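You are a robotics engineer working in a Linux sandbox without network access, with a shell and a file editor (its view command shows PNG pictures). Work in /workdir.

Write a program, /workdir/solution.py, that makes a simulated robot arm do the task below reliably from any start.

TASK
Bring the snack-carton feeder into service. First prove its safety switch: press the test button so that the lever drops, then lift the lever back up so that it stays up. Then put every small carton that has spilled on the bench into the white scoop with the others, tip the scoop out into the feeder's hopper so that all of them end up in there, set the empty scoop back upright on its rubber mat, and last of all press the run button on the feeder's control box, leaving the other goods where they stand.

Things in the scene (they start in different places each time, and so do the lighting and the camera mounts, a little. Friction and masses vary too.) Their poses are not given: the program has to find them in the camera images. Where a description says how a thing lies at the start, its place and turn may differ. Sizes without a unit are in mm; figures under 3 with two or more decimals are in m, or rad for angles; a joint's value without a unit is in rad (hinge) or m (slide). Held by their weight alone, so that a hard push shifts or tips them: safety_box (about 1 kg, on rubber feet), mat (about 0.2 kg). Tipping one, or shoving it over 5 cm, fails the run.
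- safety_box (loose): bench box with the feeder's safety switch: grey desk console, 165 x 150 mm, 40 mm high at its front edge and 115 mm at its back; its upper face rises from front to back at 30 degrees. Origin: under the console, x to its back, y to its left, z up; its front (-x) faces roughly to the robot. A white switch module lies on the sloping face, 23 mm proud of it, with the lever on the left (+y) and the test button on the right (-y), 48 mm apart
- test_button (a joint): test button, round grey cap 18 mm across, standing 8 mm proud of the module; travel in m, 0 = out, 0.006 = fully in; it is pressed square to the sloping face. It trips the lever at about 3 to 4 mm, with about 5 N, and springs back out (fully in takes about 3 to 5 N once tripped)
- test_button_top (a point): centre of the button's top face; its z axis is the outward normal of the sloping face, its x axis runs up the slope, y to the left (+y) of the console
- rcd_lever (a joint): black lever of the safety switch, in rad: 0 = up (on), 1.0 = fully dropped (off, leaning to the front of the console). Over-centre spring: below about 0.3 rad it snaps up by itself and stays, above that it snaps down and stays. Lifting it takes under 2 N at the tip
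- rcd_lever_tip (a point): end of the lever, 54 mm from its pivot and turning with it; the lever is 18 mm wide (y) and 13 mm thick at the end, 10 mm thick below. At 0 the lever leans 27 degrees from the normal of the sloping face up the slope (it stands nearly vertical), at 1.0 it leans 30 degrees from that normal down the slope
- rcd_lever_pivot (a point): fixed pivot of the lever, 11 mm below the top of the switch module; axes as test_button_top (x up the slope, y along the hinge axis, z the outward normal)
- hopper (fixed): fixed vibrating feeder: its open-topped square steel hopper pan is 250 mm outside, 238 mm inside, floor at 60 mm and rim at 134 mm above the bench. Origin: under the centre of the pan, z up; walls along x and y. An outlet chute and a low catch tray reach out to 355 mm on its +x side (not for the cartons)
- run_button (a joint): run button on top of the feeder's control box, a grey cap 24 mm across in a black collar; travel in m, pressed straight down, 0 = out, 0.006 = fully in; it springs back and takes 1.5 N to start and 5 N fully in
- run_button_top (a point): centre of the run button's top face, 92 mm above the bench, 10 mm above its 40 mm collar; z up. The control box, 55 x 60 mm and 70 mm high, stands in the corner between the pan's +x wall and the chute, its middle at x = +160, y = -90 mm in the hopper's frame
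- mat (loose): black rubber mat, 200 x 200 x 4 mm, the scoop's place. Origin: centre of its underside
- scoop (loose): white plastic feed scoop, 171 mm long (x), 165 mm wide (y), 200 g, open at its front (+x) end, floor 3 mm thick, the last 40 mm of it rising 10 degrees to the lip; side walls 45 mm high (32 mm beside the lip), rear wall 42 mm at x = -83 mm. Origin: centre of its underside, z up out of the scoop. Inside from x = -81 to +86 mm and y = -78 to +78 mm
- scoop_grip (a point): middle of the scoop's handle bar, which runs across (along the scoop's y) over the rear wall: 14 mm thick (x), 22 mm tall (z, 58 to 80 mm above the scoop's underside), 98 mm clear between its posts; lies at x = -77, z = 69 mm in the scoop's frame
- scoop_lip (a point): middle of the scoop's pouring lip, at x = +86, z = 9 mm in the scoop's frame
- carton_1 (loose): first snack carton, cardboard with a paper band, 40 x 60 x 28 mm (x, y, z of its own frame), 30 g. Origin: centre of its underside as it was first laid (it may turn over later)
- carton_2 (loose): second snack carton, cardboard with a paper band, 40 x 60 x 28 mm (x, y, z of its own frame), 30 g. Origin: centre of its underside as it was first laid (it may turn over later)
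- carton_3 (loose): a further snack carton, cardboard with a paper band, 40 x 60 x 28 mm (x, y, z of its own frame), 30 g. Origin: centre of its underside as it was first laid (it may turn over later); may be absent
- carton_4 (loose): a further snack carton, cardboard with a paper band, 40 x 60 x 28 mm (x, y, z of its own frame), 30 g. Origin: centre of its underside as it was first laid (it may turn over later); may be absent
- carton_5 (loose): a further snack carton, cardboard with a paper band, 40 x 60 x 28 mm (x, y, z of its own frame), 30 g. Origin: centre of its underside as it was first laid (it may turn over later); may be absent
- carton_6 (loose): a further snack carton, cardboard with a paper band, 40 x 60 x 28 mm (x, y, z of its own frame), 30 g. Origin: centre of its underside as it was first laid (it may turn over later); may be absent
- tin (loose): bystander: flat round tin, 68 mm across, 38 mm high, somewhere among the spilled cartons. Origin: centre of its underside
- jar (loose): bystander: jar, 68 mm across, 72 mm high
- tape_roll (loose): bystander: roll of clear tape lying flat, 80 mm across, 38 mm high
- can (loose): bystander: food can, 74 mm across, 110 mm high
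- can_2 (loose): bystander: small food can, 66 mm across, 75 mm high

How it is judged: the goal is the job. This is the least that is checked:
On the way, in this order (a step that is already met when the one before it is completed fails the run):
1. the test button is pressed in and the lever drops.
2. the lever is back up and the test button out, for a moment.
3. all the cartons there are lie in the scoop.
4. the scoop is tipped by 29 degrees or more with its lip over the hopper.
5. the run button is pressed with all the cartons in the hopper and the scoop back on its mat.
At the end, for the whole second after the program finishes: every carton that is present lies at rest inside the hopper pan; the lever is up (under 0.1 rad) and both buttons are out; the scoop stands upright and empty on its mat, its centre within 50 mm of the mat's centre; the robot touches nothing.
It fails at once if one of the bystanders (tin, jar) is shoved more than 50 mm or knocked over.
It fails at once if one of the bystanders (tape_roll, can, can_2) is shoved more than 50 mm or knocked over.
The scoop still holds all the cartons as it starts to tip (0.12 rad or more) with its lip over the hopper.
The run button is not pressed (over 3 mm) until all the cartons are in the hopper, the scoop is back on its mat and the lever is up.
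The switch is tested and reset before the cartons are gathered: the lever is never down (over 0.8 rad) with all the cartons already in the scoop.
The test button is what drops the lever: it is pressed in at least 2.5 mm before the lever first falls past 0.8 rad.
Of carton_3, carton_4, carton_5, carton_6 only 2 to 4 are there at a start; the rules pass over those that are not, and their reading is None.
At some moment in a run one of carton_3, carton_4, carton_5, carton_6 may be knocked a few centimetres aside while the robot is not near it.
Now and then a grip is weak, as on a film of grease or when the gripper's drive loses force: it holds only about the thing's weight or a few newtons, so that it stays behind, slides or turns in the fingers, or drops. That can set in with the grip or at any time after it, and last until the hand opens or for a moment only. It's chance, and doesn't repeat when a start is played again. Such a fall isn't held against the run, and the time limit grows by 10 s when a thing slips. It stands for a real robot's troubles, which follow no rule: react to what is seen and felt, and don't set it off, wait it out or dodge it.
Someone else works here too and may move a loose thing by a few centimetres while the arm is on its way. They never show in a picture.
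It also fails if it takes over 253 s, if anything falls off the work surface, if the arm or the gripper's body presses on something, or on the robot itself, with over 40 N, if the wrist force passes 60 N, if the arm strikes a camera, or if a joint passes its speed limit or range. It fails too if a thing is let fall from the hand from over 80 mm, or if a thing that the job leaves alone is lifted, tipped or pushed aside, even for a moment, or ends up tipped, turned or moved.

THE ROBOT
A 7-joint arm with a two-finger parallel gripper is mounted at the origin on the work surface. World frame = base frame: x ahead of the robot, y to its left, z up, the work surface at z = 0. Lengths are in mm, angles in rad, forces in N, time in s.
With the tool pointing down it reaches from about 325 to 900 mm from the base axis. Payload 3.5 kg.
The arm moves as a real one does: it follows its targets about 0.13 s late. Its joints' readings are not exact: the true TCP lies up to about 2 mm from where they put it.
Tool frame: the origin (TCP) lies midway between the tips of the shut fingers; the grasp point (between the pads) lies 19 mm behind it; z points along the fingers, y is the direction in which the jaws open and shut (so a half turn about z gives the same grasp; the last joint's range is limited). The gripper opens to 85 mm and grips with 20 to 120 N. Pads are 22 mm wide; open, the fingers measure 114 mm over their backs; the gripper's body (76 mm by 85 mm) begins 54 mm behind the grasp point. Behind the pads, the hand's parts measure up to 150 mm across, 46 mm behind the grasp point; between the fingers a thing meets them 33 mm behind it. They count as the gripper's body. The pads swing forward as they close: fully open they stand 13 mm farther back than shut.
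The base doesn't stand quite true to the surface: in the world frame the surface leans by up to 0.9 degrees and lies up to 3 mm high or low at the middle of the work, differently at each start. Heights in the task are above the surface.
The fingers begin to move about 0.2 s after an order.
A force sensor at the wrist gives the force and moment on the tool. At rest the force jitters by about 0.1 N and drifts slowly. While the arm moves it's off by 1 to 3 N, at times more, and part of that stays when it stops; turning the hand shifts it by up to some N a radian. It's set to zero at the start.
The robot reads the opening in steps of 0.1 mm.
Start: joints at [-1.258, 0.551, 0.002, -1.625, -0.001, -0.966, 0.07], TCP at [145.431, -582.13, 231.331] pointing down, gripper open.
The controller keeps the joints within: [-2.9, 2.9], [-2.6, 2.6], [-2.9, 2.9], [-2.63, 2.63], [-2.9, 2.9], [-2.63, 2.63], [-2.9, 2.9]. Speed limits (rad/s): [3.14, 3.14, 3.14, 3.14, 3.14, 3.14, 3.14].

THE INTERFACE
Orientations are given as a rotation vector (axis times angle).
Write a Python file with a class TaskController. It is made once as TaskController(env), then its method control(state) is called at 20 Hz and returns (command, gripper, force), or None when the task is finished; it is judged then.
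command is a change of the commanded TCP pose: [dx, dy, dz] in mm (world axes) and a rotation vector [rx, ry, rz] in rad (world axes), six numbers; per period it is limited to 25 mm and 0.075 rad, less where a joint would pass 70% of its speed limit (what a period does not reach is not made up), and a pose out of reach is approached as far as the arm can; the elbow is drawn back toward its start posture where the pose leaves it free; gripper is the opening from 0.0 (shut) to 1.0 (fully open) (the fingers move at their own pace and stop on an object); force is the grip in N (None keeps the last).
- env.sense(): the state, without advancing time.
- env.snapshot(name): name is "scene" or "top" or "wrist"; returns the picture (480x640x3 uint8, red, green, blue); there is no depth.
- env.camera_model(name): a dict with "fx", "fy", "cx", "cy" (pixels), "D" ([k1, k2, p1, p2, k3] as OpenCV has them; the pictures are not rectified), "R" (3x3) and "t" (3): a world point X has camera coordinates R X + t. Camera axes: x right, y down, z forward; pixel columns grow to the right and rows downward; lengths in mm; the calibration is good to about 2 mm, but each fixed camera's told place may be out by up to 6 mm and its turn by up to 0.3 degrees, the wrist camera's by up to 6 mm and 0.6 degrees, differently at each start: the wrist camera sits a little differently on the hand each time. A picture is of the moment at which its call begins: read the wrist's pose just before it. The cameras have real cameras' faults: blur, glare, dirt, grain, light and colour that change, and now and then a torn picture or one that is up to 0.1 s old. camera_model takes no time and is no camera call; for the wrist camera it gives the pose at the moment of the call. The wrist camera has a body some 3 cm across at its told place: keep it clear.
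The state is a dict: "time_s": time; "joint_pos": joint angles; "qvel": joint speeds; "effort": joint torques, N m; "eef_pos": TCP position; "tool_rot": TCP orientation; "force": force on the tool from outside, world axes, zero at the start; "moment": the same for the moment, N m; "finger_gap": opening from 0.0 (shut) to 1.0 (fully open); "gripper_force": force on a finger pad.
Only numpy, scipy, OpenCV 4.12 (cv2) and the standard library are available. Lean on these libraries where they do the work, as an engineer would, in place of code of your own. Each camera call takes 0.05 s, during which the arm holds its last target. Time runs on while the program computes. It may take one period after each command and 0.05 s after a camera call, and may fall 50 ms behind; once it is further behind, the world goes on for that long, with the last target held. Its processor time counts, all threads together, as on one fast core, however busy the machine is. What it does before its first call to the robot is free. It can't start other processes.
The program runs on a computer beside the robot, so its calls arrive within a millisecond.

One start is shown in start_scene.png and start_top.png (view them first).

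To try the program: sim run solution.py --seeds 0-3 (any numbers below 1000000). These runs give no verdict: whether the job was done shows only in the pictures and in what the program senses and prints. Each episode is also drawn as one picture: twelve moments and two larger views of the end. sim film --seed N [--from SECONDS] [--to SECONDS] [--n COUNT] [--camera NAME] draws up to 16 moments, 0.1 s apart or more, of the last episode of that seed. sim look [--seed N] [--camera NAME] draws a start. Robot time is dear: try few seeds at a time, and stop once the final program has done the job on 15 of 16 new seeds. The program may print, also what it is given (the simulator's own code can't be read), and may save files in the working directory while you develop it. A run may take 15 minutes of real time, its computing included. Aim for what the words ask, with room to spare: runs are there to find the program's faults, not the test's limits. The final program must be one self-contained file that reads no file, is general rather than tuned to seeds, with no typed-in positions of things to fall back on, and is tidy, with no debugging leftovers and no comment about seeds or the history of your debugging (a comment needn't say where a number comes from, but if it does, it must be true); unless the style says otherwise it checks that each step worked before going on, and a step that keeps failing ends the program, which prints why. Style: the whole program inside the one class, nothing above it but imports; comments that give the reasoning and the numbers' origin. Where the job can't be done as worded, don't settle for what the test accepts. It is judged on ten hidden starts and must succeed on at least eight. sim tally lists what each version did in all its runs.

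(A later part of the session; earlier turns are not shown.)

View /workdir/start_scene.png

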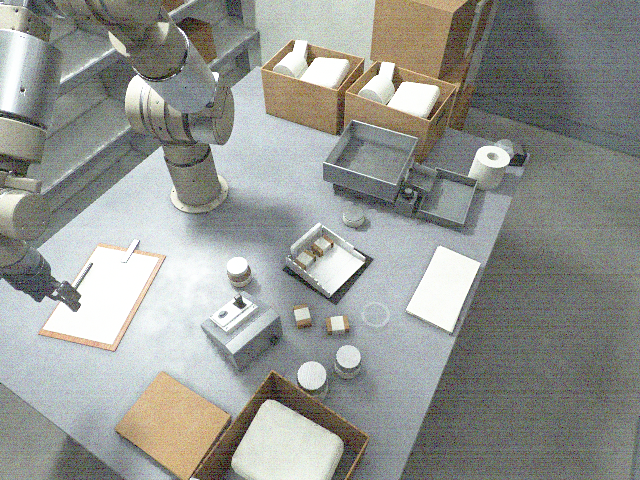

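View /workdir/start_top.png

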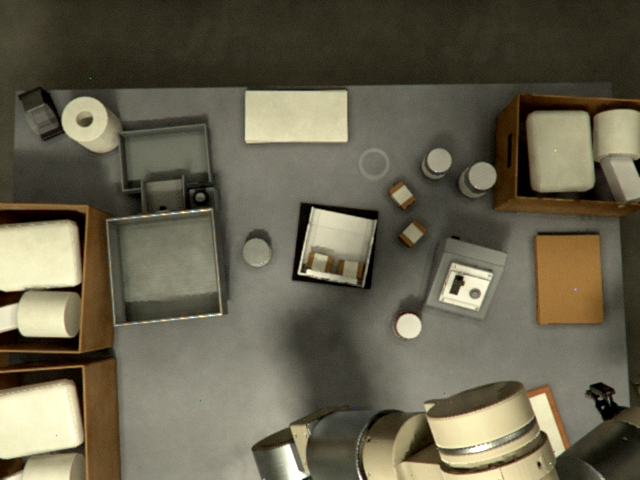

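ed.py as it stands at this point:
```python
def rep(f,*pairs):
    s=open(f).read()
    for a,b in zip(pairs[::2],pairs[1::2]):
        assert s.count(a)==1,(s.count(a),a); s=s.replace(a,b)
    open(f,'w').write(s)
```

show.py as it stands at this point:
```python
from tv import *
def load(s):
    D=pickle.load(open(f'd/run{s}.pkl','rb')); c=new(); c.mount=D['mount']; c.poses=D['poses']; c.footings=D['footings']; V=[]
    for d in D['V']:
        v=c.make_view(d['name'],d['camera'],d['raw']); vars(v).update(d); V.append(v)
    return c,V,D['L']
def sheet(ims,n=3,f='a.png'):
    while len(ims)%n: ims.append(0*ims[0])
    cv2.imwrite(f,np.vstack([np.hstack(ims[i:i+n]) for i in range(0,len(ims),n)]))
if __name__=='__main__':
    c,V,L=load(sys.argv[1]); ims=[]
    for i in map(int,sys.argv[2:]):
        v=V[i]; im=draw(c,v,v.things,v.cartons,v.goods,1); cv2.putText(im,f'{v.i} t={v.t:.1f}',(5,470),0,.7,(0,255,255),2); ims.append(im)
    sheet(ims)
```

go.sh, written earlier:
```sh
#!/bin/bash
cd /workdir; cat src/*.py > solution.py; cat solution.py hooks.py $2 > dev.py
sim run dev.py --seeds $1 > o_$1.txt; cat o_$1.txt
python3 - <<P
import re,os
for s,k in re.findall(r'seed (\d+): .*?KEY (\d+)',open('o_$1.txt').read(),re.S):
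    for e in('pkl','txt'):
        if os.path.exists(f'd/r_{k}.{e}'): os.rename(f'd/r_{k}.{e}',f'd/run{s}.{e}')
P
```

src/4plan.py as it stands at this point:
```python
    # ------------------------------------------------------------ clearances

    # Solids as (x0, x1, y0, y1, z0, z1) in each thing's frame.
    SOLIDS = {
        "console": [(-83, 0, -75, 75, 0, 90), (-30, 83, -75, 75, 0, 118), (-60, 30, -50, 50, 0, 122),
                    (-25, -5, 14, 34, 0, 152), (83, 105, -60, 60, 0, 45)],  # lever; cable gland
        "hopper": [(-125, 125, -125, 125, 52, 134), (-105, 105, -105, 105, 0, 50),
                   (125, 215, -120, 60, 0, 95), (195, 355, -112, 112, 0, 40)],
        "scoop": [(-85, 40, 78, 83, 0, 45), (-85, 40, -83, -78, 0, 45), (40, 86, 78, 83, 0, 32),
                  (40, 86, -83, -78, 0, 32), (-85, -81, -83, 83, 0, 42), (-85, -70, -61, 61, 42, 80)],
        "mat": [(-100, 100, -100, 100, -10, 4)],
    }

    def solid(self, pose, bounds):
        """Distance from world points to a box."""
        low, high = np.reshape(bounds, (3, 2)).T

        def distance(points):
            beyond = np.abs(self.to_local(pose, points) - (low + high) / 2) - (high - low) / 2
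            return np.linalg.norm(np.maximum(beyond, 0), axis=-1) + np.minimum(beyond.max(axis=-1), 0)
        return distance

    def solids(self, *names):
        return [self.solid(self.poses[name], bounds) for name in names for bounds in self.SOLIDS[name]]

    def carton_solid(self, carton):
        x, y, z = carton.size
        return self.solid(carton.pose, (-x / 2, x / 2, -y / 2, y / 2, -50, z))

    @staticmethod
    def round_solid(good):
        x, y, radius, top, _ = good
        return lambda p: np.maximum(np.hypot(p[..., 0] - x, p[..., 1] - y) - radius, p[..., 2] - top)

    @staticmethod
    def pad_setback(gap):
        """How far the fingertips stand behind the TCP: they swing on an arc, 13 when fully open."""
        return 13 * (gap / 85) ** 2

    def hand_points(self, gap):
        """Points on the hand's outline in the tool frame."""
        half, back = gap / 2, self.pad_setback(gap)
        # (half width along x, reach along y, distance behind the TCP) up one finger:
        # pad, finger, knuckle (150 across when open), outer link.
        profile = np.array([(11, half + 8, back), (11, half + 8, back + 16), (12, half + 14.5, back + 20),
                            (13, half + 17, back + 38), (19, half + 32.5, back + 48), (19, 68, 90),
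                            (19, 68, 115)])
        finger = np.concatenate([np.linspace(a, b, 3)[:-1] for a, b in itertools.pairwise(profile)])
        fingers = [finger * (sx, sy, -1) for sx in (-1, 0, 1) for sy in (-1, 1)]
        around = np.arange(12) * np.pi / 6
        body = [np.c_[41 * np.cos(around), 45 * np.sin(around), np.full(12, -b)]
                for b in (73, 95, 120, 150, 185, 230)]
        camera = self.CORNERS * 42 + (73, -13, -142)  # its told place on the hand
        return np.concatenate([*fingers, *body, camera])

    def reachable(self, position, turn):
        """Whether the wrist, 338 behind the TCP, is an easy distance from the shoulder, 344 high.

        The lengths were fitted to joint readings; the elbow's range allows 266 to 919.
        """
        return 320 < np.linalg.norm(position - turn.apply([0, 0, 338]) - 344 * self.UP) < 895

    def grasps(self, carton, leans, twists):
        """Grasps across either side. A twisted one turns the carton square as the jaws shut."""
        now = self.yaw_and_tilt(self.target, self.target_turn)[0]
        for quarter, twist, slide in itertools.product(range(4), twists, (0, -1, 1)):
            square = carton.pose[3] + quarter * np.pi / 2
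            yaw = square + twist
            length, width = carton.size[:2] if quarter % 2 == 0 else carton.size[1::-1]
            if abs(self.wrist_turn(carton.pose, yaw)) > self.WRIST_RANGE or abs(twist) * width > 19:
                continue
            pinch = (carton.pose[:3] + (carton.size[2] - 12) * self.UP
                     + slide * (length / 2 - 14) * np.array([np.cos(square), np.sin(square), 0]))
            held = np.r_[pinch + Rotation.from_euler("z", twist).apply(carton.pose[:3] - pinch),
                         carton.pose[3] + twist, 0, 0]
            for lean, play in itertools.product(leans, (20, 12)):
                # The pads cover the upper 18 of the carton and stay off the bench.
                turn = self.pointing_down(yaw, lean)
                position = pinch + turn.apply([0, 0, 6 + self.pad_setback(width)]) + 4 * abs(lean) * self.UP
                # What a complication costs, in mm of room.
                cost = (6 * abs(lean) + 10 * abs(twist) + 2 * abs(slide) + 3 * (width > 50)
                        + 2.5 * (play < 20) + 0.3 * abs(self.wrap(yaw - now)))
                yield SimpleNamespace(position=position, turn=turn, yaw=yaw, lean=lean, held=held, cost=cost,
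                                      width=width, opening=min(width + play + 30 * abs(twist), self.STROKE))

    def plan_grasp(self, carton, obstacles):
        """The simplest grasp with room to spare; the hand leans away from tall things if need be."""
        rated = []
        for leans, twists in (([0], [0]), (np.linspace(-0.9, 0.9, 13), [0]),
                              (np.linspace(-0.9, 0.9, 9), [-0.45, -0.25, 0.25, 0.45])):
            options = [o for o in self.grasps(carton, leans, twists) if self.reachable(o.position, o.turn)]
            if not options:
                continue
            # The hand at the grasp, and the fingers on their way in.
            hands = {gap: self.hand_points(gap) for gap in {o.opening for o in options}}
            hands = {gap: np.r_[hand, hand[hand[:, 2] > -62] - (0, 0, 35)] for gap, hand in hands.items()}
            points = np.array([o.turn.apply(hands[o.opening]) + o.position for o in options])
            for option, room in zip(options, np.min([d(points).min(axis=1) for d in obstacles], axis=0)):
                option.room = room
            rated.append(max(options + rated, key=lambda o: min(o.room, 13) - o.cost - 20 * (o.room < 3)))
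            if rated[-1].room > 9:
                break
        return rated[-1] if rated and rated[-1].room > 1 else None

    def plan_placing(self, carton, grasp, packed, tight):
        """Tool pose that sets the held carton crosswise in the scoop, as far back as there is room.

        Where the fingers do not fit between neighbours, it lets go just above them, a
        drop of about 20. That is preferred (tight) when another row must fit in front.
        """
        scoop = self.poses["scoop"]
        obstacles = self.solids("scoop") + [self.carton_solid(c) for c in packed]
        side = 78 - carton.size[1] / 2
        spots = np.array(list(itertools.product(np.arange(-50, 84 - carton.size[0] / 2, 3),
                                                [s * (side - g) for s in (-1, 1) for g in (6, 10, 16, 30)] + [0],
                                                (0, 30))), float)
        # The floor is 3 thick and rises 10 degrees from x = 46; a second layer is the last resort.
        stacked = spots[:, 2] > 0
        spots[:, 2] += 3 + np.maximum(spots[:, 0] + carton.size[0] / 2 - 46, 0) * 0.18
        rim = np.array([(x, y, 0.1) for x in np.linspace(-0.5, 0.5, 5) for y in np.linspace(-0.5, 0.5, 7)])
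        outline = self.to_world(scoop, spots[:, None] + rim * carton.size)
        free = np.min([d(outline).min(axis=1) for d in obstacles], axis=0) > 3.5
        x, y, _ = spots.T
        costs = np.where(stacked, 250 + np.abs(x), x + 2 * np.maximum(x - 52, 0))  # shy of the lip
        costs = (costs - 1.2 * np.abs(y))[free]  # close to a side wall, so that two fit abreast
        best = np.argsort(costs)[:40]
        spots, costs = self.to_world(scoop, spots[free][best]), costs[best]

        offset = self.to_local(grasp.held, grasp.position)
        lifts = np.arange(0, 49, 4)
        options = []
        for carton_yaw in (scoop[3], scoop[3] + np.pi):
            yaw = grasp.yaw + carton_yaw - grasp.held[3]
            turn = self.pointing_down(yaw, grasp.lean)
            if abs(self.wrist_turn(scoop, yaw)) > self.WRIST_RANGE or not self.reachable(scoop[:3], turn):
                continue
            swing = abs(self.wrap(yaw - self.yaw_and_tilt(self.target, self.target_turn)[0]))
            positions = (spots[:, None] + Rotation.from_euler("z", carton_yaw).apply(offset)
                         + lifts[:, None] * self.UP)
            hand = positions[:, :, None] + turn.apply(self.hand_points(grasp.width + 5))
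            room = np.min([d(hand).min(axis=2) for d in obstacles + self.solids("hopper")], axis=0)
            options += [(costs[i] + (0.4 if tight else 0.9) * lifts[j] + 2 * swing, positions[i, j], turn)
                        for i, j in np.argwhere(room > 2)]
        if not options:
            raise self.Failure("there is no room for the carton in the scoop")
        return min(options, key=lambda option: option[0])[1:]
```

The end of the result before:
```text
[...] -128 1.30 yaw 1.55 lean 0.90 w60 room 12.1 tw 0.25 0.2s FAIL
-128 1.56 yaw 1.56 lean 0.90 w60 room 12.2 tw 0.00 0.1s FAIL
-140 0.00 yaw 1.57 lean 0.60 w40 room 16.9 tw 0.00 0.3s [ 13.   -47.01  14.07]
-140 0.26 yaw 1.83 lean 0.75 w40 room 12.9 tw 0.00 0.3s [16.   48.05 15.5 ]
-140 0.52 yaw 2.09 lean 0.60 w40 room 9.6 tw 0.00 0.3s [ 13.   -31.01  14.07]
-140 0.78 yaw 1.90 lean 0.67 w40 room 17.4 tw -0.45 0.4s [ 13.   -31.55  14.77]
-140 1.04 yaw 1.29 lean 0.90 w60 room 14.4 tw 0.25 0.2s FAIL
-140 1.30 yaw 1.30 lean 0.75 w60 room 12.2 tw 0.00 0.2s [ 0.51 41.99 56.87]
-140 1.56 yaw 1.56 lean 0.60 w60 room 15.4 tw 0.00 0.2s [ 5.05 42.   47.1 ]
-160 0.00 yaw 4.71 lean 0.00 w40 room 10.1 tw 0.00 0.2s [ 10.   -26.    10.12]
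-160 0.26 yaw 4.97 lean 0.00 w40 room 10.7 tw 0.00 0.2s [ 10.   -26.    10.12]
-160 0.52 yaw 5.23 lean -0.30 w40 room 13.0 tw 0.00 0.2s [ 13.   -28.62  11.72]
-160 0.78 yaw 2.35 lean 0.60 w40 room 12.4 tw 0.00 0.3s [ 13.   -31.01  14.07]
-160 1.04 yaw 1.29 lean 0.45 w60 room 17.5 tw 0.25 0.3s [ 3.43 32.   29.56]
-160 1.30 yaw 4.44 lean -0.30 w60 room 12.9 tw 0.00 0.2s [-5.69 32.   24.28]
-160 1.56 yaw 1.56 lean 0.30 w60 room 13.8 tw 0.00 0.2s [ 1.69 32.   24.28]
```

```bash
cd /workdir; python3 - <<'E'
from ed import rep
rep('src/4plan.py','''        offset = self.to_local(grasp.held, grasp.position)
''','''        middle = carton.size[2] / 2 * self.UP
        offset = grasp.turn.inv().apply(grasp.position - grasp.held[:3] - middle)
''','''        for carton_yaw in (scoop[3], scoop[3] + np.pi):
''','''        # A steeply leaning hand may have to straighten; a carton let go 0.55 rad askew falls flat.
        for carton_yaw, askew in itertools.product((scoop[3], scoop[3] + np.pi),
                                                   {0, np.clip(grasp.lean, -0.55, 0.55)}):
''',"self.pointing_down(yaw, grasp.lean)","self.pointing_down(yaw, grasp.lean - askew)",
'''            positions = (spots[:, None] + Rotation.from_euler("z", carton_yaw).apply(offset)
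                         + lifts[:, None] * self.UP)
''','''            positions = (spots[:, None] + middle + turn.apply(offset)
                         + (lifts[:, None] + 30 * abs(askew)) * self.UP)
''','''            options += [(costs[i] + (0.4 if tight else 0.9) * lifts[j] + 2 * swing, positions[i, j], turn)
                        for i, j in np.argwhere(room > 2)]''','''            options += [(costs[i] + (0.4 if tight else 0.9) * lifts[j] + 2 * swing + 30 * (askew != 0),
                         positions[i, j], turn) for i, j in np.argwhere(room > 2)]''')
E
time ./go.sh 9,6,3; grep -hE "grasp|place|feel|SAY" d/run9.txt d/run6.txt d/run3.txt
```

```text
seed 9: ran (123.63 s, 8.98 s of it while the program computed)
  peaks (forces smoothed over 0.04 s; joint_speed as a share of its limit): {'wrist_N': 13.32, 'joint_speed': 0.52}; upsets: ['carton_4 was moved 22 mm at 23.3 s', 'carton_6 knocked at 36.5 s']
  printed:
    KEY 05416739
     18.4 s: the test button dropped the lever
     28.2 s: the lever is back up
     58.1 s: put a carton in the scoop
     77.1 s: put a carton in the scoop
     99.5 s: tipped the scoop out
    113.2 s: bench and scoop are clear; about 4 cartons show in the hopper
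    122.2 s: pressed the run button 6.3 mm in
seed 6: ran (157.97 s, 13.67 s of it while the program computed)
  peaks (forces smoothed over 0.04 s; joint_speed as a share of its limit): {'wrist_N': 13.74, 'joint_speed': 0.48}; upsets: ['carton_3 knocked at 18.4 s']
  printed:
    KEY 05349769
     18.6 s: the test button dropped the lever
     28.0 s: the lever is back up
     58.5 s: put a carton in the scoop
     76.2 s: put a carton in the scoop
     95.4 s: put a carton in the scoop
    116.4 s: put a carton in the scoop
    133.6 s: tipped the scoop out
    147.4 s: bench and scoop are clear; about 5 cartons show in the hopper
    156.6 s: pressed the run button 6.3 mm in
seed 3: ran (170.19 s, 14.49 s of it while the program computed)
  peaks (forces smoothed over 0.04 s; joint_speed as a share of its limit): {'wrist_N': 14.93, 'joint_speed': 0.51}; upsets: ['carton_3 was moved 25 mm at 4.2 s', 'carton_6 knocked at 31.0 s']
  printed:
    KEY 05105388
     18.8 s: the test button dropped the lever
     28.6 s: the lever is back up
     51.7 s: the carton slipped out of the fingers
     71.5 s: put a carton in the scoop
     82.2 s: no firm grip on the carton
    102.4 s: put a carton in the scoop
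    123.0 s: put a carton in the scoop
    143.9 s: tipped the scoop out
    159.9 s: bench and scoop are clear; about 5 cartons show in the hopper
    168.8 s: pressed the run button 6.6 mm in
seed 3 drawn, picture: /workdir/pics/film_21_3.png
seed 6 drawn, picture: /workdir/pics/film_21_6.png
seed 9 drawn, picture: /workdir/pics/film_21_9.png
3 run
 16.7   feel [-2.07  1.1   3.35] maxF 13.0
 18.4   SAY the test button dropped the lever
 26.4   feel None maxF 1.5
 28.2   SAY the lever is back up
 42.8   grasp [ 668.   -221.      3.65] yaw 0.12 lean 0.00 w 60 open 80 room 12.2
 49.7   feel None maxF 0.6
 53.5   place [-5.14 41.94 42.52]
 57.2   feel None maxF 0.7
 58.1   SAY put a carton in the scoop
 63.0   grasp [ 424.   -180.      6.58] yaw 4.74 lean 0.00 w 40 open 60 room 12.3
 68.4   feel None maxF 0.7
 71.9   place [  6.98 -42.01  10.12]
 76.2   feel None maxF 0.8
 77.1   SAY put a carton in the scoop
 92.5   feel None maxF 0.7
 99.5   SAY tipped the scoop out
106.8   feel [0.41 0.1  7.8 ] maxF 14.4
113.2   SAY bench and scoop are clear; about 4 cartons show in the hopper
121.0   feel [-0.21 -0.14  7.91] maxF 9.9
122.2   SAY pressed the run button 6.3 mm in
 16.9   feel [-1.99  1.32  3.5 ] maxF 13.5
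 18.6   SAY the test button dropped the lever
 26.6   feel None maxF 1.6
 28.0   SAY the lever is back up
 43.1   grasp [ 606.  -260.     8.2] yaw 6.42 lean 0.00 w 40 open 60 room 13.5
 49.0   feel None maxF 0.8
 53.3   place [-5.01 42.18 30.12]
 57.5   feel None maxF 0.8
 58.5   SAY put a carton in the scoop
 62.9   grasp [ 463.5  -166.      7.64] yaw 7.33 lean 0.00 w 40 open 60 room 40.0
 67.8   feel None maxF 0.7
 71.2   place [ -2.02 -41.8   34.12]
 75.3   feel None maxF 0.7
 76.2   SAY put a carton in the scoop
 80.6   grasp [ 497.5 -267.5    7.9] yaw 6.78 lean 0.00 w 40 open 60 room 29.1
 85.9   feel None maxF 0.7
 89.8   place [45.99 42.05 13.72]
 94.5   feel None maxF 0.7
 95.4   SAY put a carton in the scoop
100.6   grasp [ 657.5 -120.     8.1] yaw 6.11 lean 0.00 w 40 open 60 room 9.1
106.4   feel None maxF 0.8
110.5   place [ 49.   -41.95  14.26]
115.5   feel None maxF 0.7
116.4   SAY put a carton in the scoop
126.6   feel None maxF 0.5
133.6   SAY tipped the scoop out
140.9   feel [ 0.16 -0.27  6.95] maxF 11.9
147.4   SAY bench and scoop are clear; about 5 cartons show in the hopper
155.4   feel [-0.18 -0.08  7.87] maxF 9.1
156.6   SAY pressed the run button 6.3 mm in
 17.1   feel [-2.32  1.02  3.44] maxF 13.1
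 18.8   SAY the test button dropped the lever
 26.8   feel None maxF 1.4
 28.6   SAY the lever is back up
 43.2   grasp [ 376.5 -222.5   -2.6] yaw 0.06 lean 0.00 w 60 open 80 room 11.3
 50.3   feel None maxF 0.6
 51.7   SAY the carton slipped out of the fingers
 56.3   grasp [ 374.2  -207.65    2.61] yaw 1.63 lean -0.30 w 40 open 60 room 16.1
 62.4   feel None maxF 0.6
 66.0   place [-4.71 55.63 35.61]
 70.6   feel None maxF 0.8
 71.5   SAY put a carton in the scoop
 75.7   grasp [408.47  84.07   2.94] yaw 6.96 lean 0.22 w 40 open 65 room 1.6
 81.8   feel None maxF 0.8
 82.2   SAY no firm grip on the carton
 86.9   grasp [419.62  95.34  -1.78] yaw 5.19 lean 0.00 w 60 open 85 room 1.1
 93.9   feel None maxF 0.7
 97.4   place [ -4.83 -31.85  22.57]
101.5   feel None maxF 0.5
102.4   SAY put a carton in the scoop
106.7   grasp [ 576.5  -247.     -0.64] yaw 0.12 lean 0.00 w 60 open 80 room 16.3
113.6   feel None maxF 0.8
117.2   place [ 52.1  -31.91  19.2 ]
122.1   feel None maxF 0.6
123.0   SAY put a carton in the scoop
136.2   feel None maxF 0.9
143.9   SAY tipped the scoop out
151.7   feel [ 0.48 -0.35  8.08] maxF 6.2
159.9   SAY bench and scoop are clear; about 5 cartons show in the hopper
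167.6   feel [-0.22 -0.15  9.73] maxF 12.8
168.8   SAY pressed the run button 6.6 mm in

real	4m34.393s
user	0m0.047s
sys	0m0.036s
```

```bash
cd /workdir; sed -n '/ 37\.[0-9] /,/ 88\./p' d/run9.txt | cut -c1-260; echo;  sed -n '/ 10\.[0-9] /,/ 97\./p' d/run3.txt| cut -c1-330; grep -B3 -A0 "grasp \[ 657" d/run6.txt; grep -E "cartons wrist" d/run6.txt | tail -3
```

```text
 37.3   search scoop [14, 15] [539.67 -10.74   2.5    0.12] 0.70
 37.3   search mat [14, 15] [537.67  -6.74  -1.5   -0.01] 0.81
 37.3   cartons top 14 z-1.9 ['665,-222,5d h28:0.88', '422,-180,0d h28:0.86', '365,185,90d h40:0.72', '458,30,137d h40:0.68']
 37.3   cartons scene 15 z-1.9 ['668,-222,7d h28:0.90', '422,-180,5d h28:0.90', '362,195,95d h28:0.89']
 42.8   cartons wrist 16 z0.1 ['668,-221,7d h28:0.92']
 42.8   cartons wrist 17 z0.1 ['668,-221,7d h28:0.93']
 42.8   goods ['762,-259 r34 z38:0.64', '748,-257 r34 z74:0.56', '652,-375 r34 z38:0.50', '654,-383 r40 z38:0.46', '590,-295 r34 z38:0.42', '654,-381 r34 z74:0.41', '586,-291 r40 z38:0.37', '666,-235 r34 z38:0.34', '662,-237 r34 z74:0.30', '676,-231 r40 z38:0.
 42.8   grasp [ 668.   -221.      3.65] yaw 0.12 lean 0.00 w 60 open 80 room 12.2
 46.4   cartons wrist 18 z0.1 ['668,-221,7d h28:0.91']
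 49.7   feel None maxF 0.6
 50.3   fingers (0, 30) gap 59.0
 53.5   fit scoop [19] [539.32 -11.04   2.97] [ 4.45  0.2  -0.08] share 0.98
 53.5   cartons wrist 19 z7.0 ['485,25,2d h28:0.93', '493,-52,5d h28:0.91']
 53.5   place [-5.14 41.94 42.52]
 57.2   feel None maxF 0.7
 57.7   fingers (64.97248243559719,) gap 64.9
 58.1   SAY put a carton in the scoop
 63.0   cartons wrist 20 z-0.5 ['422,-178,2d h28:0.91']
 63.0   cartons wrist 21 z-0.5 ['424,-180,2d h28:0.94']
 63.0   goods ['290,-148 r34 z37:0.70', '342,-308 r34 z73:0.40', '424,-194 r34 z37:0.38', '366,-24 r34 z37:0.36', '492,-68 r34 z37:0.36', '328,-318 r34 z37:0.34', '328,-322 r40 z37:0.34', '578,-286 r34 z73:0.32', '428,-174 r34 z73:0.30', '494,-60 r40 z37:0.30'
 63.0   grasp [ 424.   -180.      6.58] yaw 4.74 lean 0.00 w 40 open 60 room 12.3
 65.5   cartons wrist 22 z-0.5 ['424,-180,2d h28:0.94']
 68.4   feel None maxF 0.7
 69.0   fingers (0, 30) gap 39.1
 71.9   fit scoop [23] [539.51 -10.84   2.88] [ 4.5   0.2  -0.08] share 0.85
 71.9   cartons wrist 23 z6.9 ['525,28,0d h28:0.90', '492,-53,5d h28:0.89', '486,25,2d h28:0.87']
 71.9   place [  6.98 -42.01  10.12]
 76.2   feel None maxF 0.8
 76.6   fingers (45.115925058548,) gap 45.1
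 77.1   SAY put a carton in the scoop
 82.0   cartons wrist 24 z-3.8 []
 82.0   cartons wrist 25 z-3.8 []
 84.1   search scoop [27, 28] [539.51 -10.84   2.88   0.08] 0.67
 84.1   search mat [27, 28] [537.67  -6.74  -1.5   -0.01] 0.82
 84.1   cartons top 27 z-1.9 ['362,185,95d h40:0.73', '472,28,167d h28:0.65']
 84.1   cartons scene 28 z-1.9 ['362,195,97d h28:0.88', '710,-402,-3d h28:0.66']
 87.7   fit scoop [29] [539.72 -10.79   2.98] [ 4.62  0.2  -0.08] share 0.94
 87.7   cartons wrist 29 z7.0 ['549,-53,3d h28:0.94', '525,28,2d h28:0.89', '495,-53,5d h28:0.87', '486,24,2d h40:0.81']
 92.5   feel None maxF 0.7
 93.0   fingers (0, 120) gap 12.1
 99.5   search mat [30, 31] [535.67  -4.74  -1.5   -0.01] 0.88
 99.5   SAY tipped the scoop out
106.8   feel [0.41 0.1  7.8 ] maxF 14.4
107.3   fingers (32,) gap 31.9
110.0   fit scoop [32] [539.29  -6.86   2.67] [-0.31 -0.01 -0.01] share 0.95
110.0   cartons wrist 32 z6.7 []
111.8   search scoop [34, 35] [539.29  -6.86   2.67  -0.01] 0.76
111.8   search mat [34, 35] [535.67  -6.74  -1.5   -0.01] 0.80
111.8   cartons top 34 z-1.9 ['365,182,90d h40:0.71', '678,-512,38d h40:0.64']
111.8   cartons scene 35 z-1.9 ['362,195,97d h28:0.88', '702,-410,22d h28:0.66']
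113.2   cartons wrist 36 z54.0 ['400,360,82d h28:0.93', '472,354,100d h28:0.93', '487,412,90d h40:0.86', '412,402,88d h40:0.82']
113.2   SAY bench and scoop are clear; about 4 cartons show in the hopper
116.6   fit cap [37] [442.67 318.52  -6.03] [ 2.49  0.46 -0.07] share 1.00
121.0   feel [-0.21 -0.14  7.91] maxF 9.9
122.2   SAY pressed the run button 6.3 mm in

 10.5   fit console [4] [ 400.76 -409.93   -1.16] [-24.31  -0.03   0.01] share 0.69
 10.5   fit console [2, 3, 4] [ 401.   -406.71   -7.85] [-24.29  -0.37   0.69] share 0.83 [ 0.59  1.62 -1.69 -0.08 -0.09 -0.11]
 12.1   fit console [5] [ 400.47 -406.58   -7.91] [-24.24  -0.38   0.69] share 0.90
 17.1   feel [-2.32  1.02  3.44] maxF 13.1
 18.8   fit console [6] [ 400.2  -406.47   -7.88] [-24.14  -0.38   0.7 ] share 0.88
 18.8   SAY the test button dropped the lever
 21.5   fit console [7] [ 400.41 -407.33   -7.91] [-24.24  -0.38   0.7 ] share 0.83
 26.8   feel None maxF 1.4
 28.6   fit console [8] [ 400.42 -407.17   -8.06] [-24.27  -0.39   0.71] share 0.91
 28.6   SAY the lever is back up
 30.2   fit scoop [9] [597.81 -74.75   0.73] [-23.9   -0.02   0.01] share 0.87
 31.4   fit scoop [10] [597.85 -74.58   1.43] [-24.36  -0.04   0.01] share 0.88
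 31.4   fit scoop [9, 10] [597.73 -74.46   1.38] [-24.32  -0.5    0.45] share 1.00 [ 0.49  2.75 -3.08  0.08 -0.07 -0.17]
 34.0   fit hopper [11] [367.75 265.4   -0.5 ] [5.38 0.01 0.02] share 0.46
 35.5   fit hopper [12] [368.53 267.41  -0.19] [ 4.66  0.   -0.  ] share 0.69
 35.5   fit hopper [11, 12] [370.27 265.83  -7.25] [ 4.92 -0.29  0.24] share 0.84 [ 0.47  2.5  -2.43  0.06 -0.06 -0.17]
 37.3   search scoop [14, 15] [597.73 -74.46   1.38  -0.42] 0.76
 37.3   search mat [14, 15] [595.73 -70.46  -2.62  -0.34] 0.78
 37.3   cartons top 14 z-4.0 ['375,-222,0d h28:0.88', '422,85,105d h28:0.86', '575,-250,6d h28:0.86', '532,208,15d h40:0.66']
 37.3   cartons scene 15 z-4.0 ['575,-245,8d h28:0.92', '378,-222,2d h28:0.92', '422,88,105d h28:0.91', '680,-408,33d h28:0.70', '645,-405,7d h28:0.66']
 43.2   cartons wrist 16 z-6.1 ['378,-222,3d h28:0.92']
 43.2   cartons wrist 17 z-6.1 ['376,-222,3d h28:0.95']
 43.2   goods ['302,-264 r34 z32:0.67', '488,-226 r34 z32:0.50', '480,-230 r40 z32:0.43', '474,-224 r34 z68:0.42', '558,-244 r34 z32:0.41', '366,-236 r34 z32:0.40', '562,-250 r40 z32:0.40', '502,-112 r34 z68:0.35', '364,-230 r34 z68:0.33', '370,-226 r40 z32:0.33', '496,-110 r37 z104:0.31', '360,-378 r34 z32:0.28', '376,-382 r40 
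 43.2   grasp [ 376.5 -222.5   -2.6] yaw 0.06 lean 0.00 w 60 open 80 room 11.3
 47.0   cartons wrist 18 z-6.1 ['376,-222,3d h28:0.92']
 50.3   feel None maxF 0.6
 50.9   fingers (0, 30) gap 59.0
 51.7   SAY the carton slipped out of the fingers
 56.3   cartons wrist 19 z-6.1 ['375,-221,3d h28:0.93']
 56.3   cartons wrist 20 z-6.1 ['375,-221,3d h28:0.95']
 56.3   goods ['299,-265 r34 z32:0.70', '311,-263 r34 z68:0.60', '489,-227 r34 z32:0.53', '375,-235 r34 z32:0.45', '483,-225 r34 z68:0.42', '377,-235 r34 z68:0.35', '513,-115 r37 z104:0.32', '553,-251 r34 z68:0.31', '377,-377 r34 z68:0.29', '369,-387 r34 z32:0.27', '357,-385 r40 z32:0.27', '371,-359 r37 z104:0.24']
 56.3   grasp [ 374.2  -207.65    2.61] yaw 1.63 lean -0.30 w 40 open 60 room 16.1
 59.1   cartons wrist 21 z-6.1 ['374,-221,2d h28:0.94']
 62.4   feel None maxF 0.6
 63.0   fingers (0, 30) gap 39.1
 66.0   fit scoop [22] [598.17 -75.1    1.71] [-24.38  -0.5    0.45] share 0.99
 66.0   cartons wrist 22 z5.7 ['570,-18,155d h28:0.93', '540,-89,152d h28:0.93']
 66.0   place [-4.71 55.63 35.61]
 70.6   feel None maxF 0.8
 71.1   fingers (45.115925058548,) gap 45.1
 71.5   SAY put a carton in the scoop
 75.7   cartons wrist 23 z-5.3 ['422,88,103d h28:0.93']
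 75.7   cartons wrist 24 z-5.3 ['422,86,103d h28:0.95']
 75.7   goods ['426,88 r34 z33:0.39', '560,-10 r34 z33:0.37', '422,88 r34 z69:0.37', '420,90 r40 z33:0.36', '558,206 r34 z33:0.35', '550,0 r34 z69:0.33', '552,190 r34 z69:0.32', '564,-4 r40 z33:0.32', '564,212 r40 z33:0.28', '420,202 r34 z69:0.26', '484,202 r34 z69:0.25', '490,80 r34 z33:0.24', '414,184 r37 z105:0.24', '560,102 
 75.7   grasp [408.47  84.07   2.94] yaw 6.96 lean 0.22 w 40 open 65 room 1.6
 78.5   cartons wrist 25 z-5.3 ['422,86,103d h28:0.95']
 81.8   feel None maxF 0.8
 82.2   fingers (0, 30) gap 47.9
 82.2   SAY no firm grip on the carton
 82.8   fingers (np.float64(65.5),) gap 65.5
 86.9   cartons wrist 26 z-5.3 ['421,91,105d h28:0.93']
 86.9   cartons wrist 27 z-5.3 ['421,90,103d h28:0.95']
 86.9   goods ['561,206 r34 z33:0.38', '561,-10 r34 z33:0.38', '425,90 r34 z33:0.38', '419,92 r40 z33:0.35', '553,188 r34 z69:0.34', '551,2 r34 z69:0.32', '555,-6 r40 z33:0.32', '419,92 r34 z69:0.32', '563,214 r40 z33:0.30', '483,202 r34 z69:0.26', '419,202 r34 z69:0.26', '475,194 r37 z105:0.25', '413,186 r37 z105:0.25', '491,80
 86.9   grasp [419.62  95.34  -1.78] yaw 5.19 lean 0.00 w 60 open 85 room 1.1
 90.6   cartons wrist 28 z-5.3 ['422,88,103d h28:0.92']
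 93.9   feel None maxF 0.7
 94.5   fingers (0, 30) gap 62.9
 97.4   fit scoop [29] [597.51 -74.72   1.74] [-24.37  -0.5    0.45] share 1.00
100.6   cartons wrist 28 z1.0 ['658,-118,80d h28:0.91']
100.6   cartons wrist 29 z1.0 ['658,-120,80d h28:0.93']
100.6   goods ['716,-270 r34 z39:0.64', '710,-248 r34 z75:0.53', '620,62 r34 z39:0.44', '620,48 r34 z75:0.40', '622,56 r40 z39:0.39', '588,-32 r34 z75:0.38', '626,-24 r40 z39:0.36', '786,-150 r34 z39:0.36', '636,-32 r34 z39:0.35', '672,-120 r34 z39:0.34', '580,-32 r34 z39:0.33', '562,22 r37 z111:0.32', '780,-152 r40 z39:0.32', '564,-26 r37 z111:0.31', '628,-28 r34 z75:0.31', '674,-120 r34 z75:0.31', '768,-148 r34 z75:0.30', '512,-32 r34 z39:0.30', '524,-36 r34 z75:0.27', '780,-254 r34 z39:0.26', '508,-36 r40 z39:0.25', '816,-48 r34 z39:0.24']
100.6   grasp [ 657.5 -120.     8.1] yaw 6.11 lean 0.00 w 40 open 60 room 9.1
122.0   cartons wrist 35 z9.4 ['615,-22,3d h28:0.94', '609,59,3d h28:0.92', '512,55,0d h28:0.92', '519,-28,9d h28:0.91', '561,-26,3d h28:0.93', '555,59,0d h28:0.80']
144.1   cartons wrist 38 z9.7 []
147.4   cartons wrist 42 z59.1 ['511,341,98d h28:0.86', '427,334,95d h28:0.84', '436,407,92d h28:0.83', '508,416,87d h28:0.82', '503,376,90d h40:0.76']
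```

```bash
cd /workdir; python3 - <<'E'
from show import *
ims=[]
for s,I in ((9,(24,25,16,17)),(3,(16,17,20,24,29,11)),(6,(29,35,42))):
    c,V,L=load(s)
    for i in I:
        v=V[i]; ims.append(draw(c,v,v.things,v.cartons,v.goods,1))
        if s==9 and i>20:
            g=c.grid((362,195),228,1.5); ims.append(cv2.resize(np.dstack([c.cardboard(v,g,20,1.5)*255]*3).astype('u1'),(640,480)))
            u=c.project(v,np.array([[340,190,24],[362,190,24],[385,190,24],[420,170,0]])).astype(int);print(u,v.image[u[:,1],u[:,0]])
sheet(ims)
E
```

View /workdir/a.png

```text
[[161 159]
 [159 143]
 [158 127]
 [176 103]] [[124.09 118.9  117.35]
 [146.53 146.17 148.01]
 [130.76 124.02 121.28]
 [118.77 119.45 120.79]]
[[207 162]
 [206 145]
 [205 126]
 [223  99]] [[115.22 108.03 103.23]
 [137.61 136.15 135.87]
 [121.34 112.65 108.58]
 [109.8  109.39 111.67]]
```

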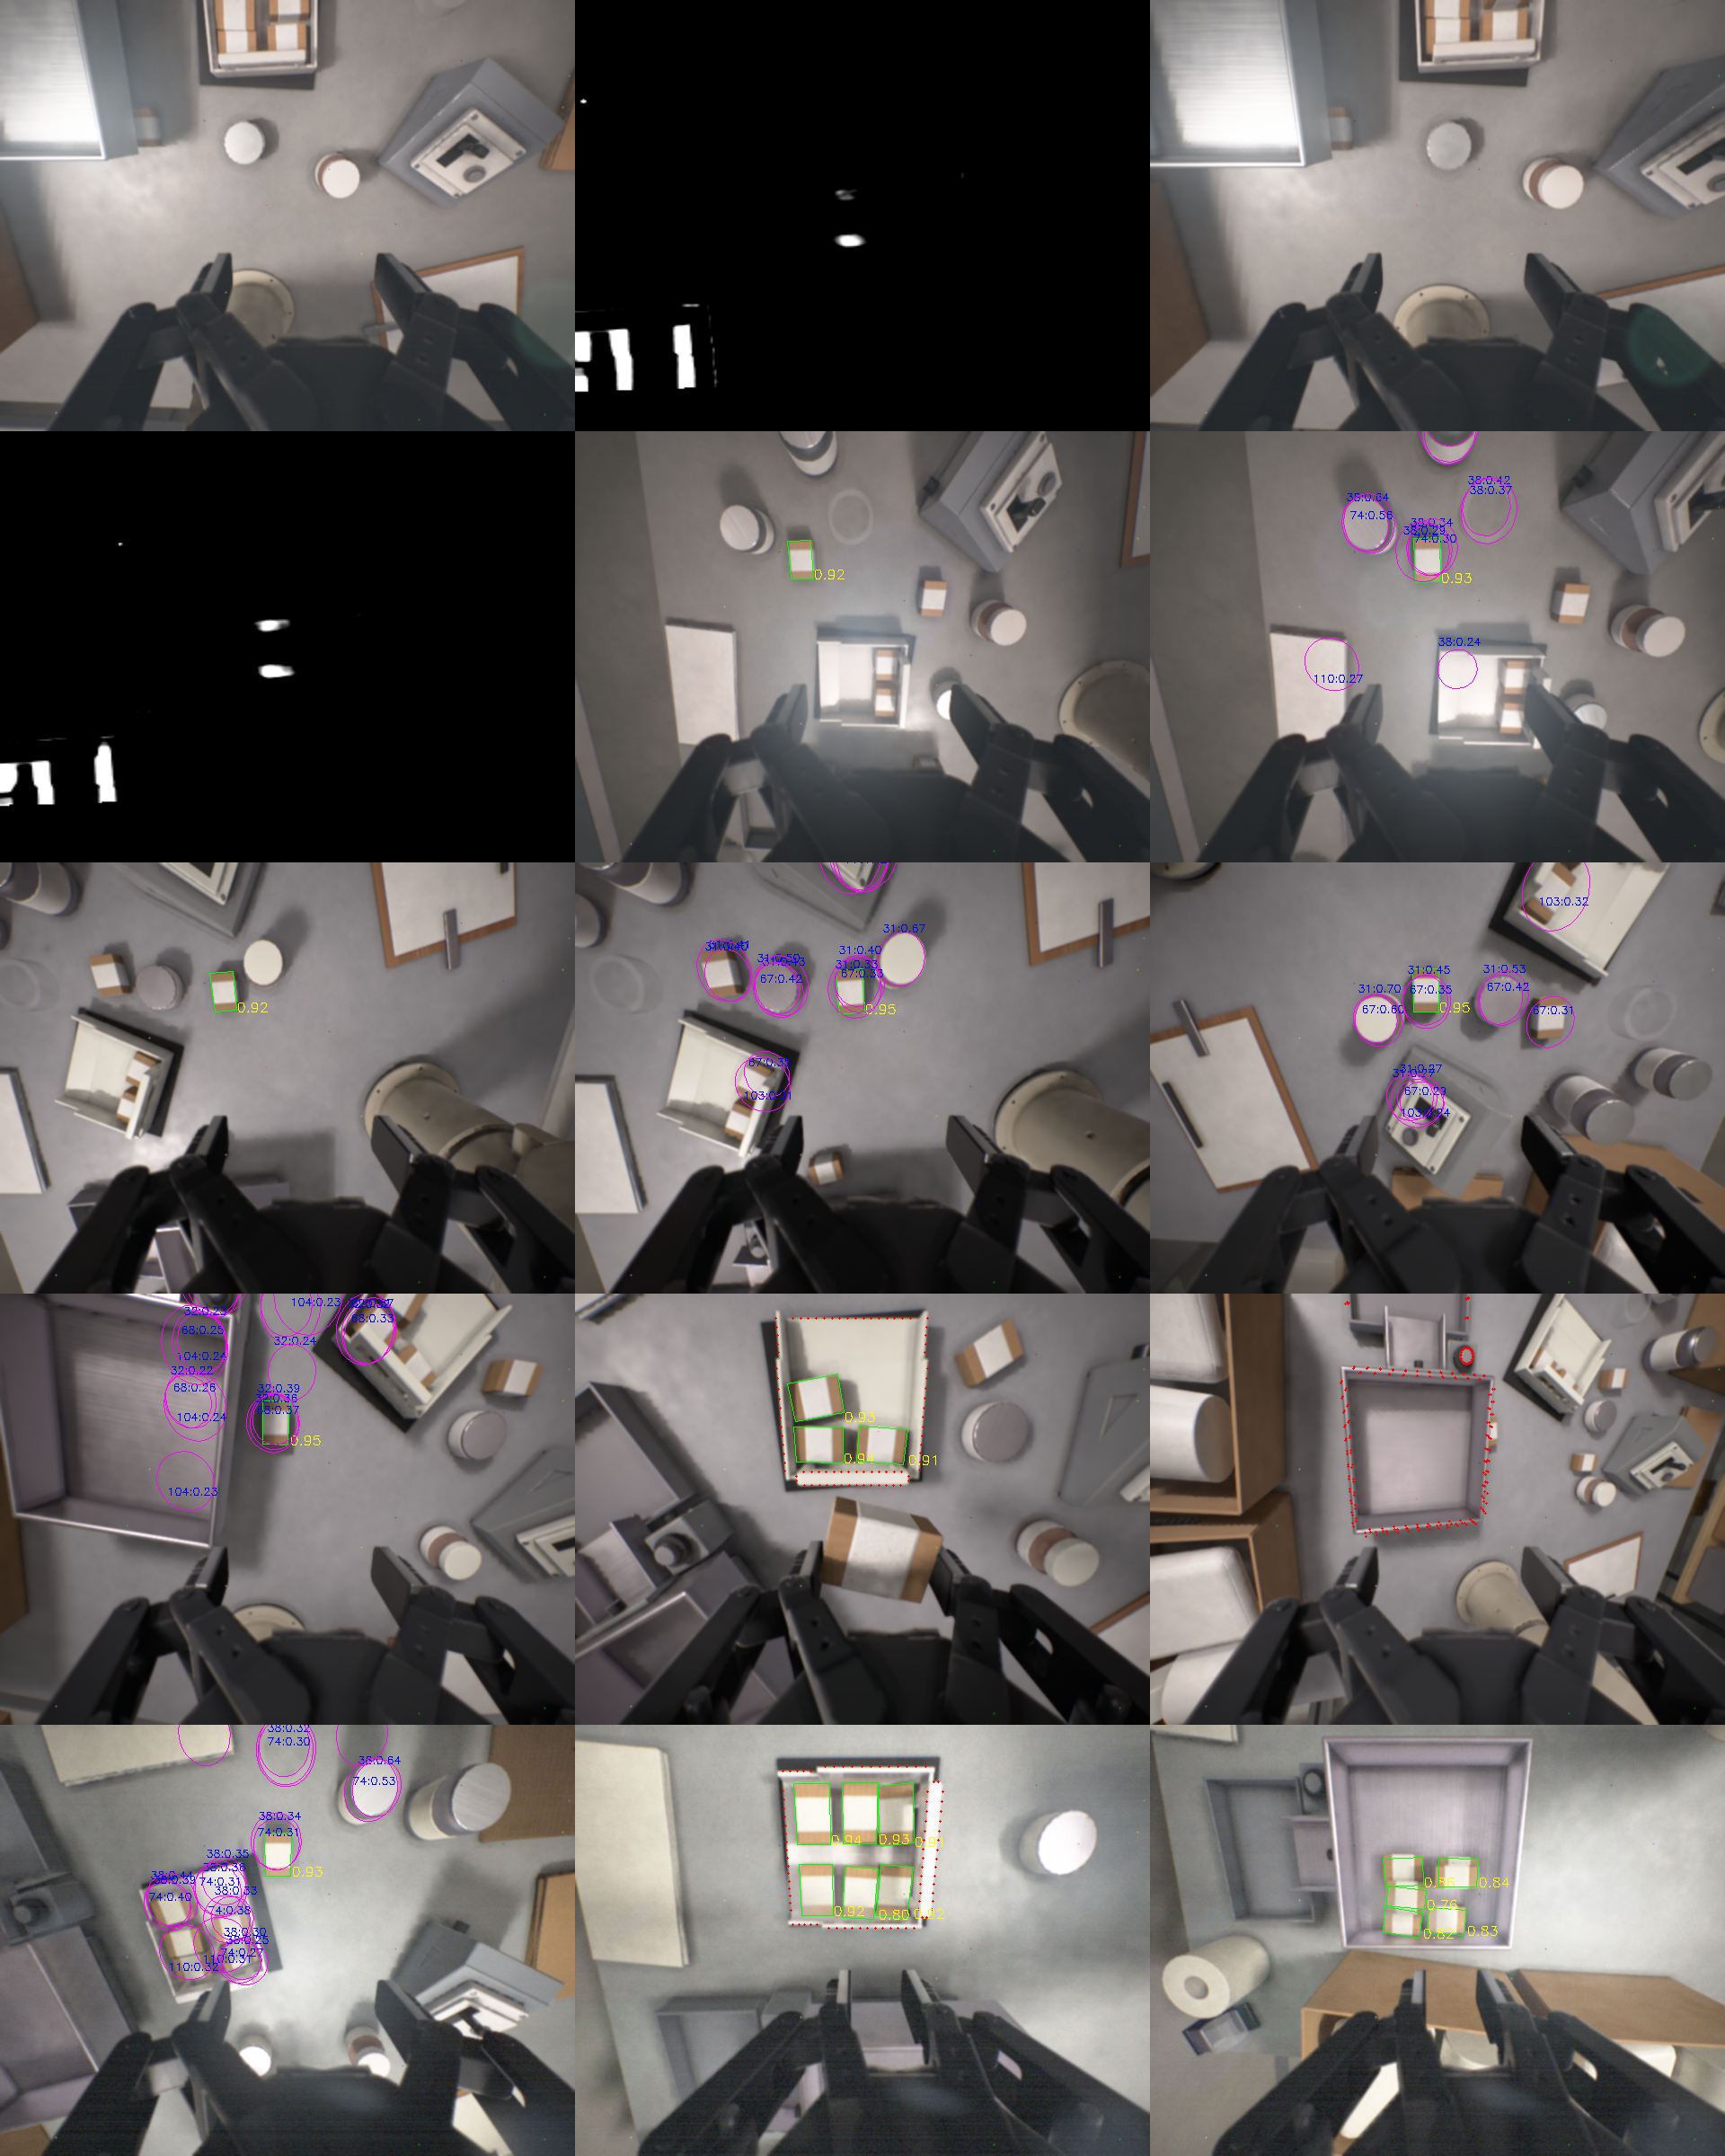

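```bash
cd /workdir; python3 - <<'E'
from show import *
from scipy.ndimage import maximum_filter
def scan(c,views,xy):
    z0=c.bench_z(np.array(xy,float)); g=c.grid(xy,75,1.5); off=c.grid((0,0),45,1.5); d=np.linalg.norm(off,axis=2); b=np.arctan2(off[...,1],off[...,0])
    Z=np.arange(20,125,3);R=np.arange(26,43,1.);S=np.zeros((len(Z),len(R)))
    views=[v for v in views if v.name=='wrist' and c.in_view(v,c.project(v,np.array([[xy[0]+a,xy[1]+e,z0+70] for a in(-40,40) for e in (-40,40)]))).all() and np.linalg.norm(c.eye(v)[:2]-xy)<330][:6]
    for i,z in enumerate(Z):
        C=Sn=0
        for v in views:
            x,y=c.plan_edges(v,g,z0+z); s=np.hypot(x,y)+1e-6; C=C+(x*x-y*y)/s; Sn=Sn+2*x*y/s
        for j,r in enumerate(R):
            k=np.exp(-((d-r)/1.2)**2);k/=k.sum(); S[i,j]=(cv2.filter2D(C,-1,k*np.cos(2*b))+cv2.filter2D(Sn,-1,k*np.sin(2*b)))[30:-30,30:-30].max()/len(views)
    P=sorted([(round(S[i,j].item(),2),int(Z[i]),int(R[j])) for i,j in np.argwhere(S==maximum_filter(S,3))])[::-1][:3]; return len(views),P,[(int(z),int(R[S[np.abs(Z-z).argmin()].argmax()]),round(S[np.abs(Z-z).argmin()].max().item(),2)) for z in(38,74,110)]
for s,T in ((9,dict(can2=(750,-257),can=(654,-370),tape=(588,-293),jar=(300,-148),tin=(360,10))),(3,dict(jar=(311,-263),tin=(489,-227))),(1,dict(tin=(454,-160),tape=(642,-273),can2=(722,-235),can=(700,-360),jar=(330,-315))),(6,dict(can2=(710,-250)))):
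    c,V,L=load(s)
    for n,xy in T.items(): print(s,n,scan(c,V,xy))
E
```

```text
9 can2 (4, [(0.8, 71, 30), (0.57, 53, 34), (0.4, 26, 41)], [(38, 34, 0.47), (74, 29, 0.78), (110, 27, 0.34)])
9 can (1, [(0.61, 116, 31), (0.61, 104, 33), (0.61, 92, 36)], [(38, 36, 0.42), (74, 40, 0.46), (110, 32, 0.59)])
9 tape (3, [(0.43, 35, 30), (0.42, 32, 39), (0.4, 35, 35)], [(38, 30, 0.42), (74, 28, 0.29), (110, 28, 0.19)])
9 jar (6, [(0.76, 71, 30)], [(38, 32, 0.38), (74, 29, 0.74), (110, 27, 0.25)])
9 tin (6, [(0.6, 35, 33), (0.44, 29, 40), (0.44, 23, 38)], [(38, 32, 0.58), (74, 38, 0.18), (110, 27, 0.18)])
3 jar (6, [(0.72, 71, 30), (0.47, 35, 36), (0.42, 20, 39)], [(38, 36, 0.46), (74, 29, 0.69), (110, 26, 0.3)])
3 tin (6, [(0.65, 35, 33), (0.52, 56, 31), (0.47, 26, 39)], [(38, 33, 0.63), (74, 29, 0.39), (110, 31, 0.21)])
1 tin (4, [(0.72, 35, 33), (0.52, 35, 37), (0.49, 83, 28)], [(38, 33, 0.71), (74, 29, 0.49), (110, 33, 0.23)])
1 tape (3, [(0.67, 35, 30), (0.66, 32, 40), (0.59, 35, 35)], [(38, 30, 0.62), (74, 33, 0.37), (110, 27, 0.4)])
1 can2 (3, [(0.78, 71, 30), (0.55, 38, 35), (0.54, 95, 26)], [(38, 35, 0.55), (74, 29, 0.69), (110, 26, 0.38)])
Traceback (most recent call last):
  File "<stdin>", line 16, in <module>
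  File "<stdin>", line 12, in scan
ValueError: zero-size array to reduction operation maximum which has no identity
```

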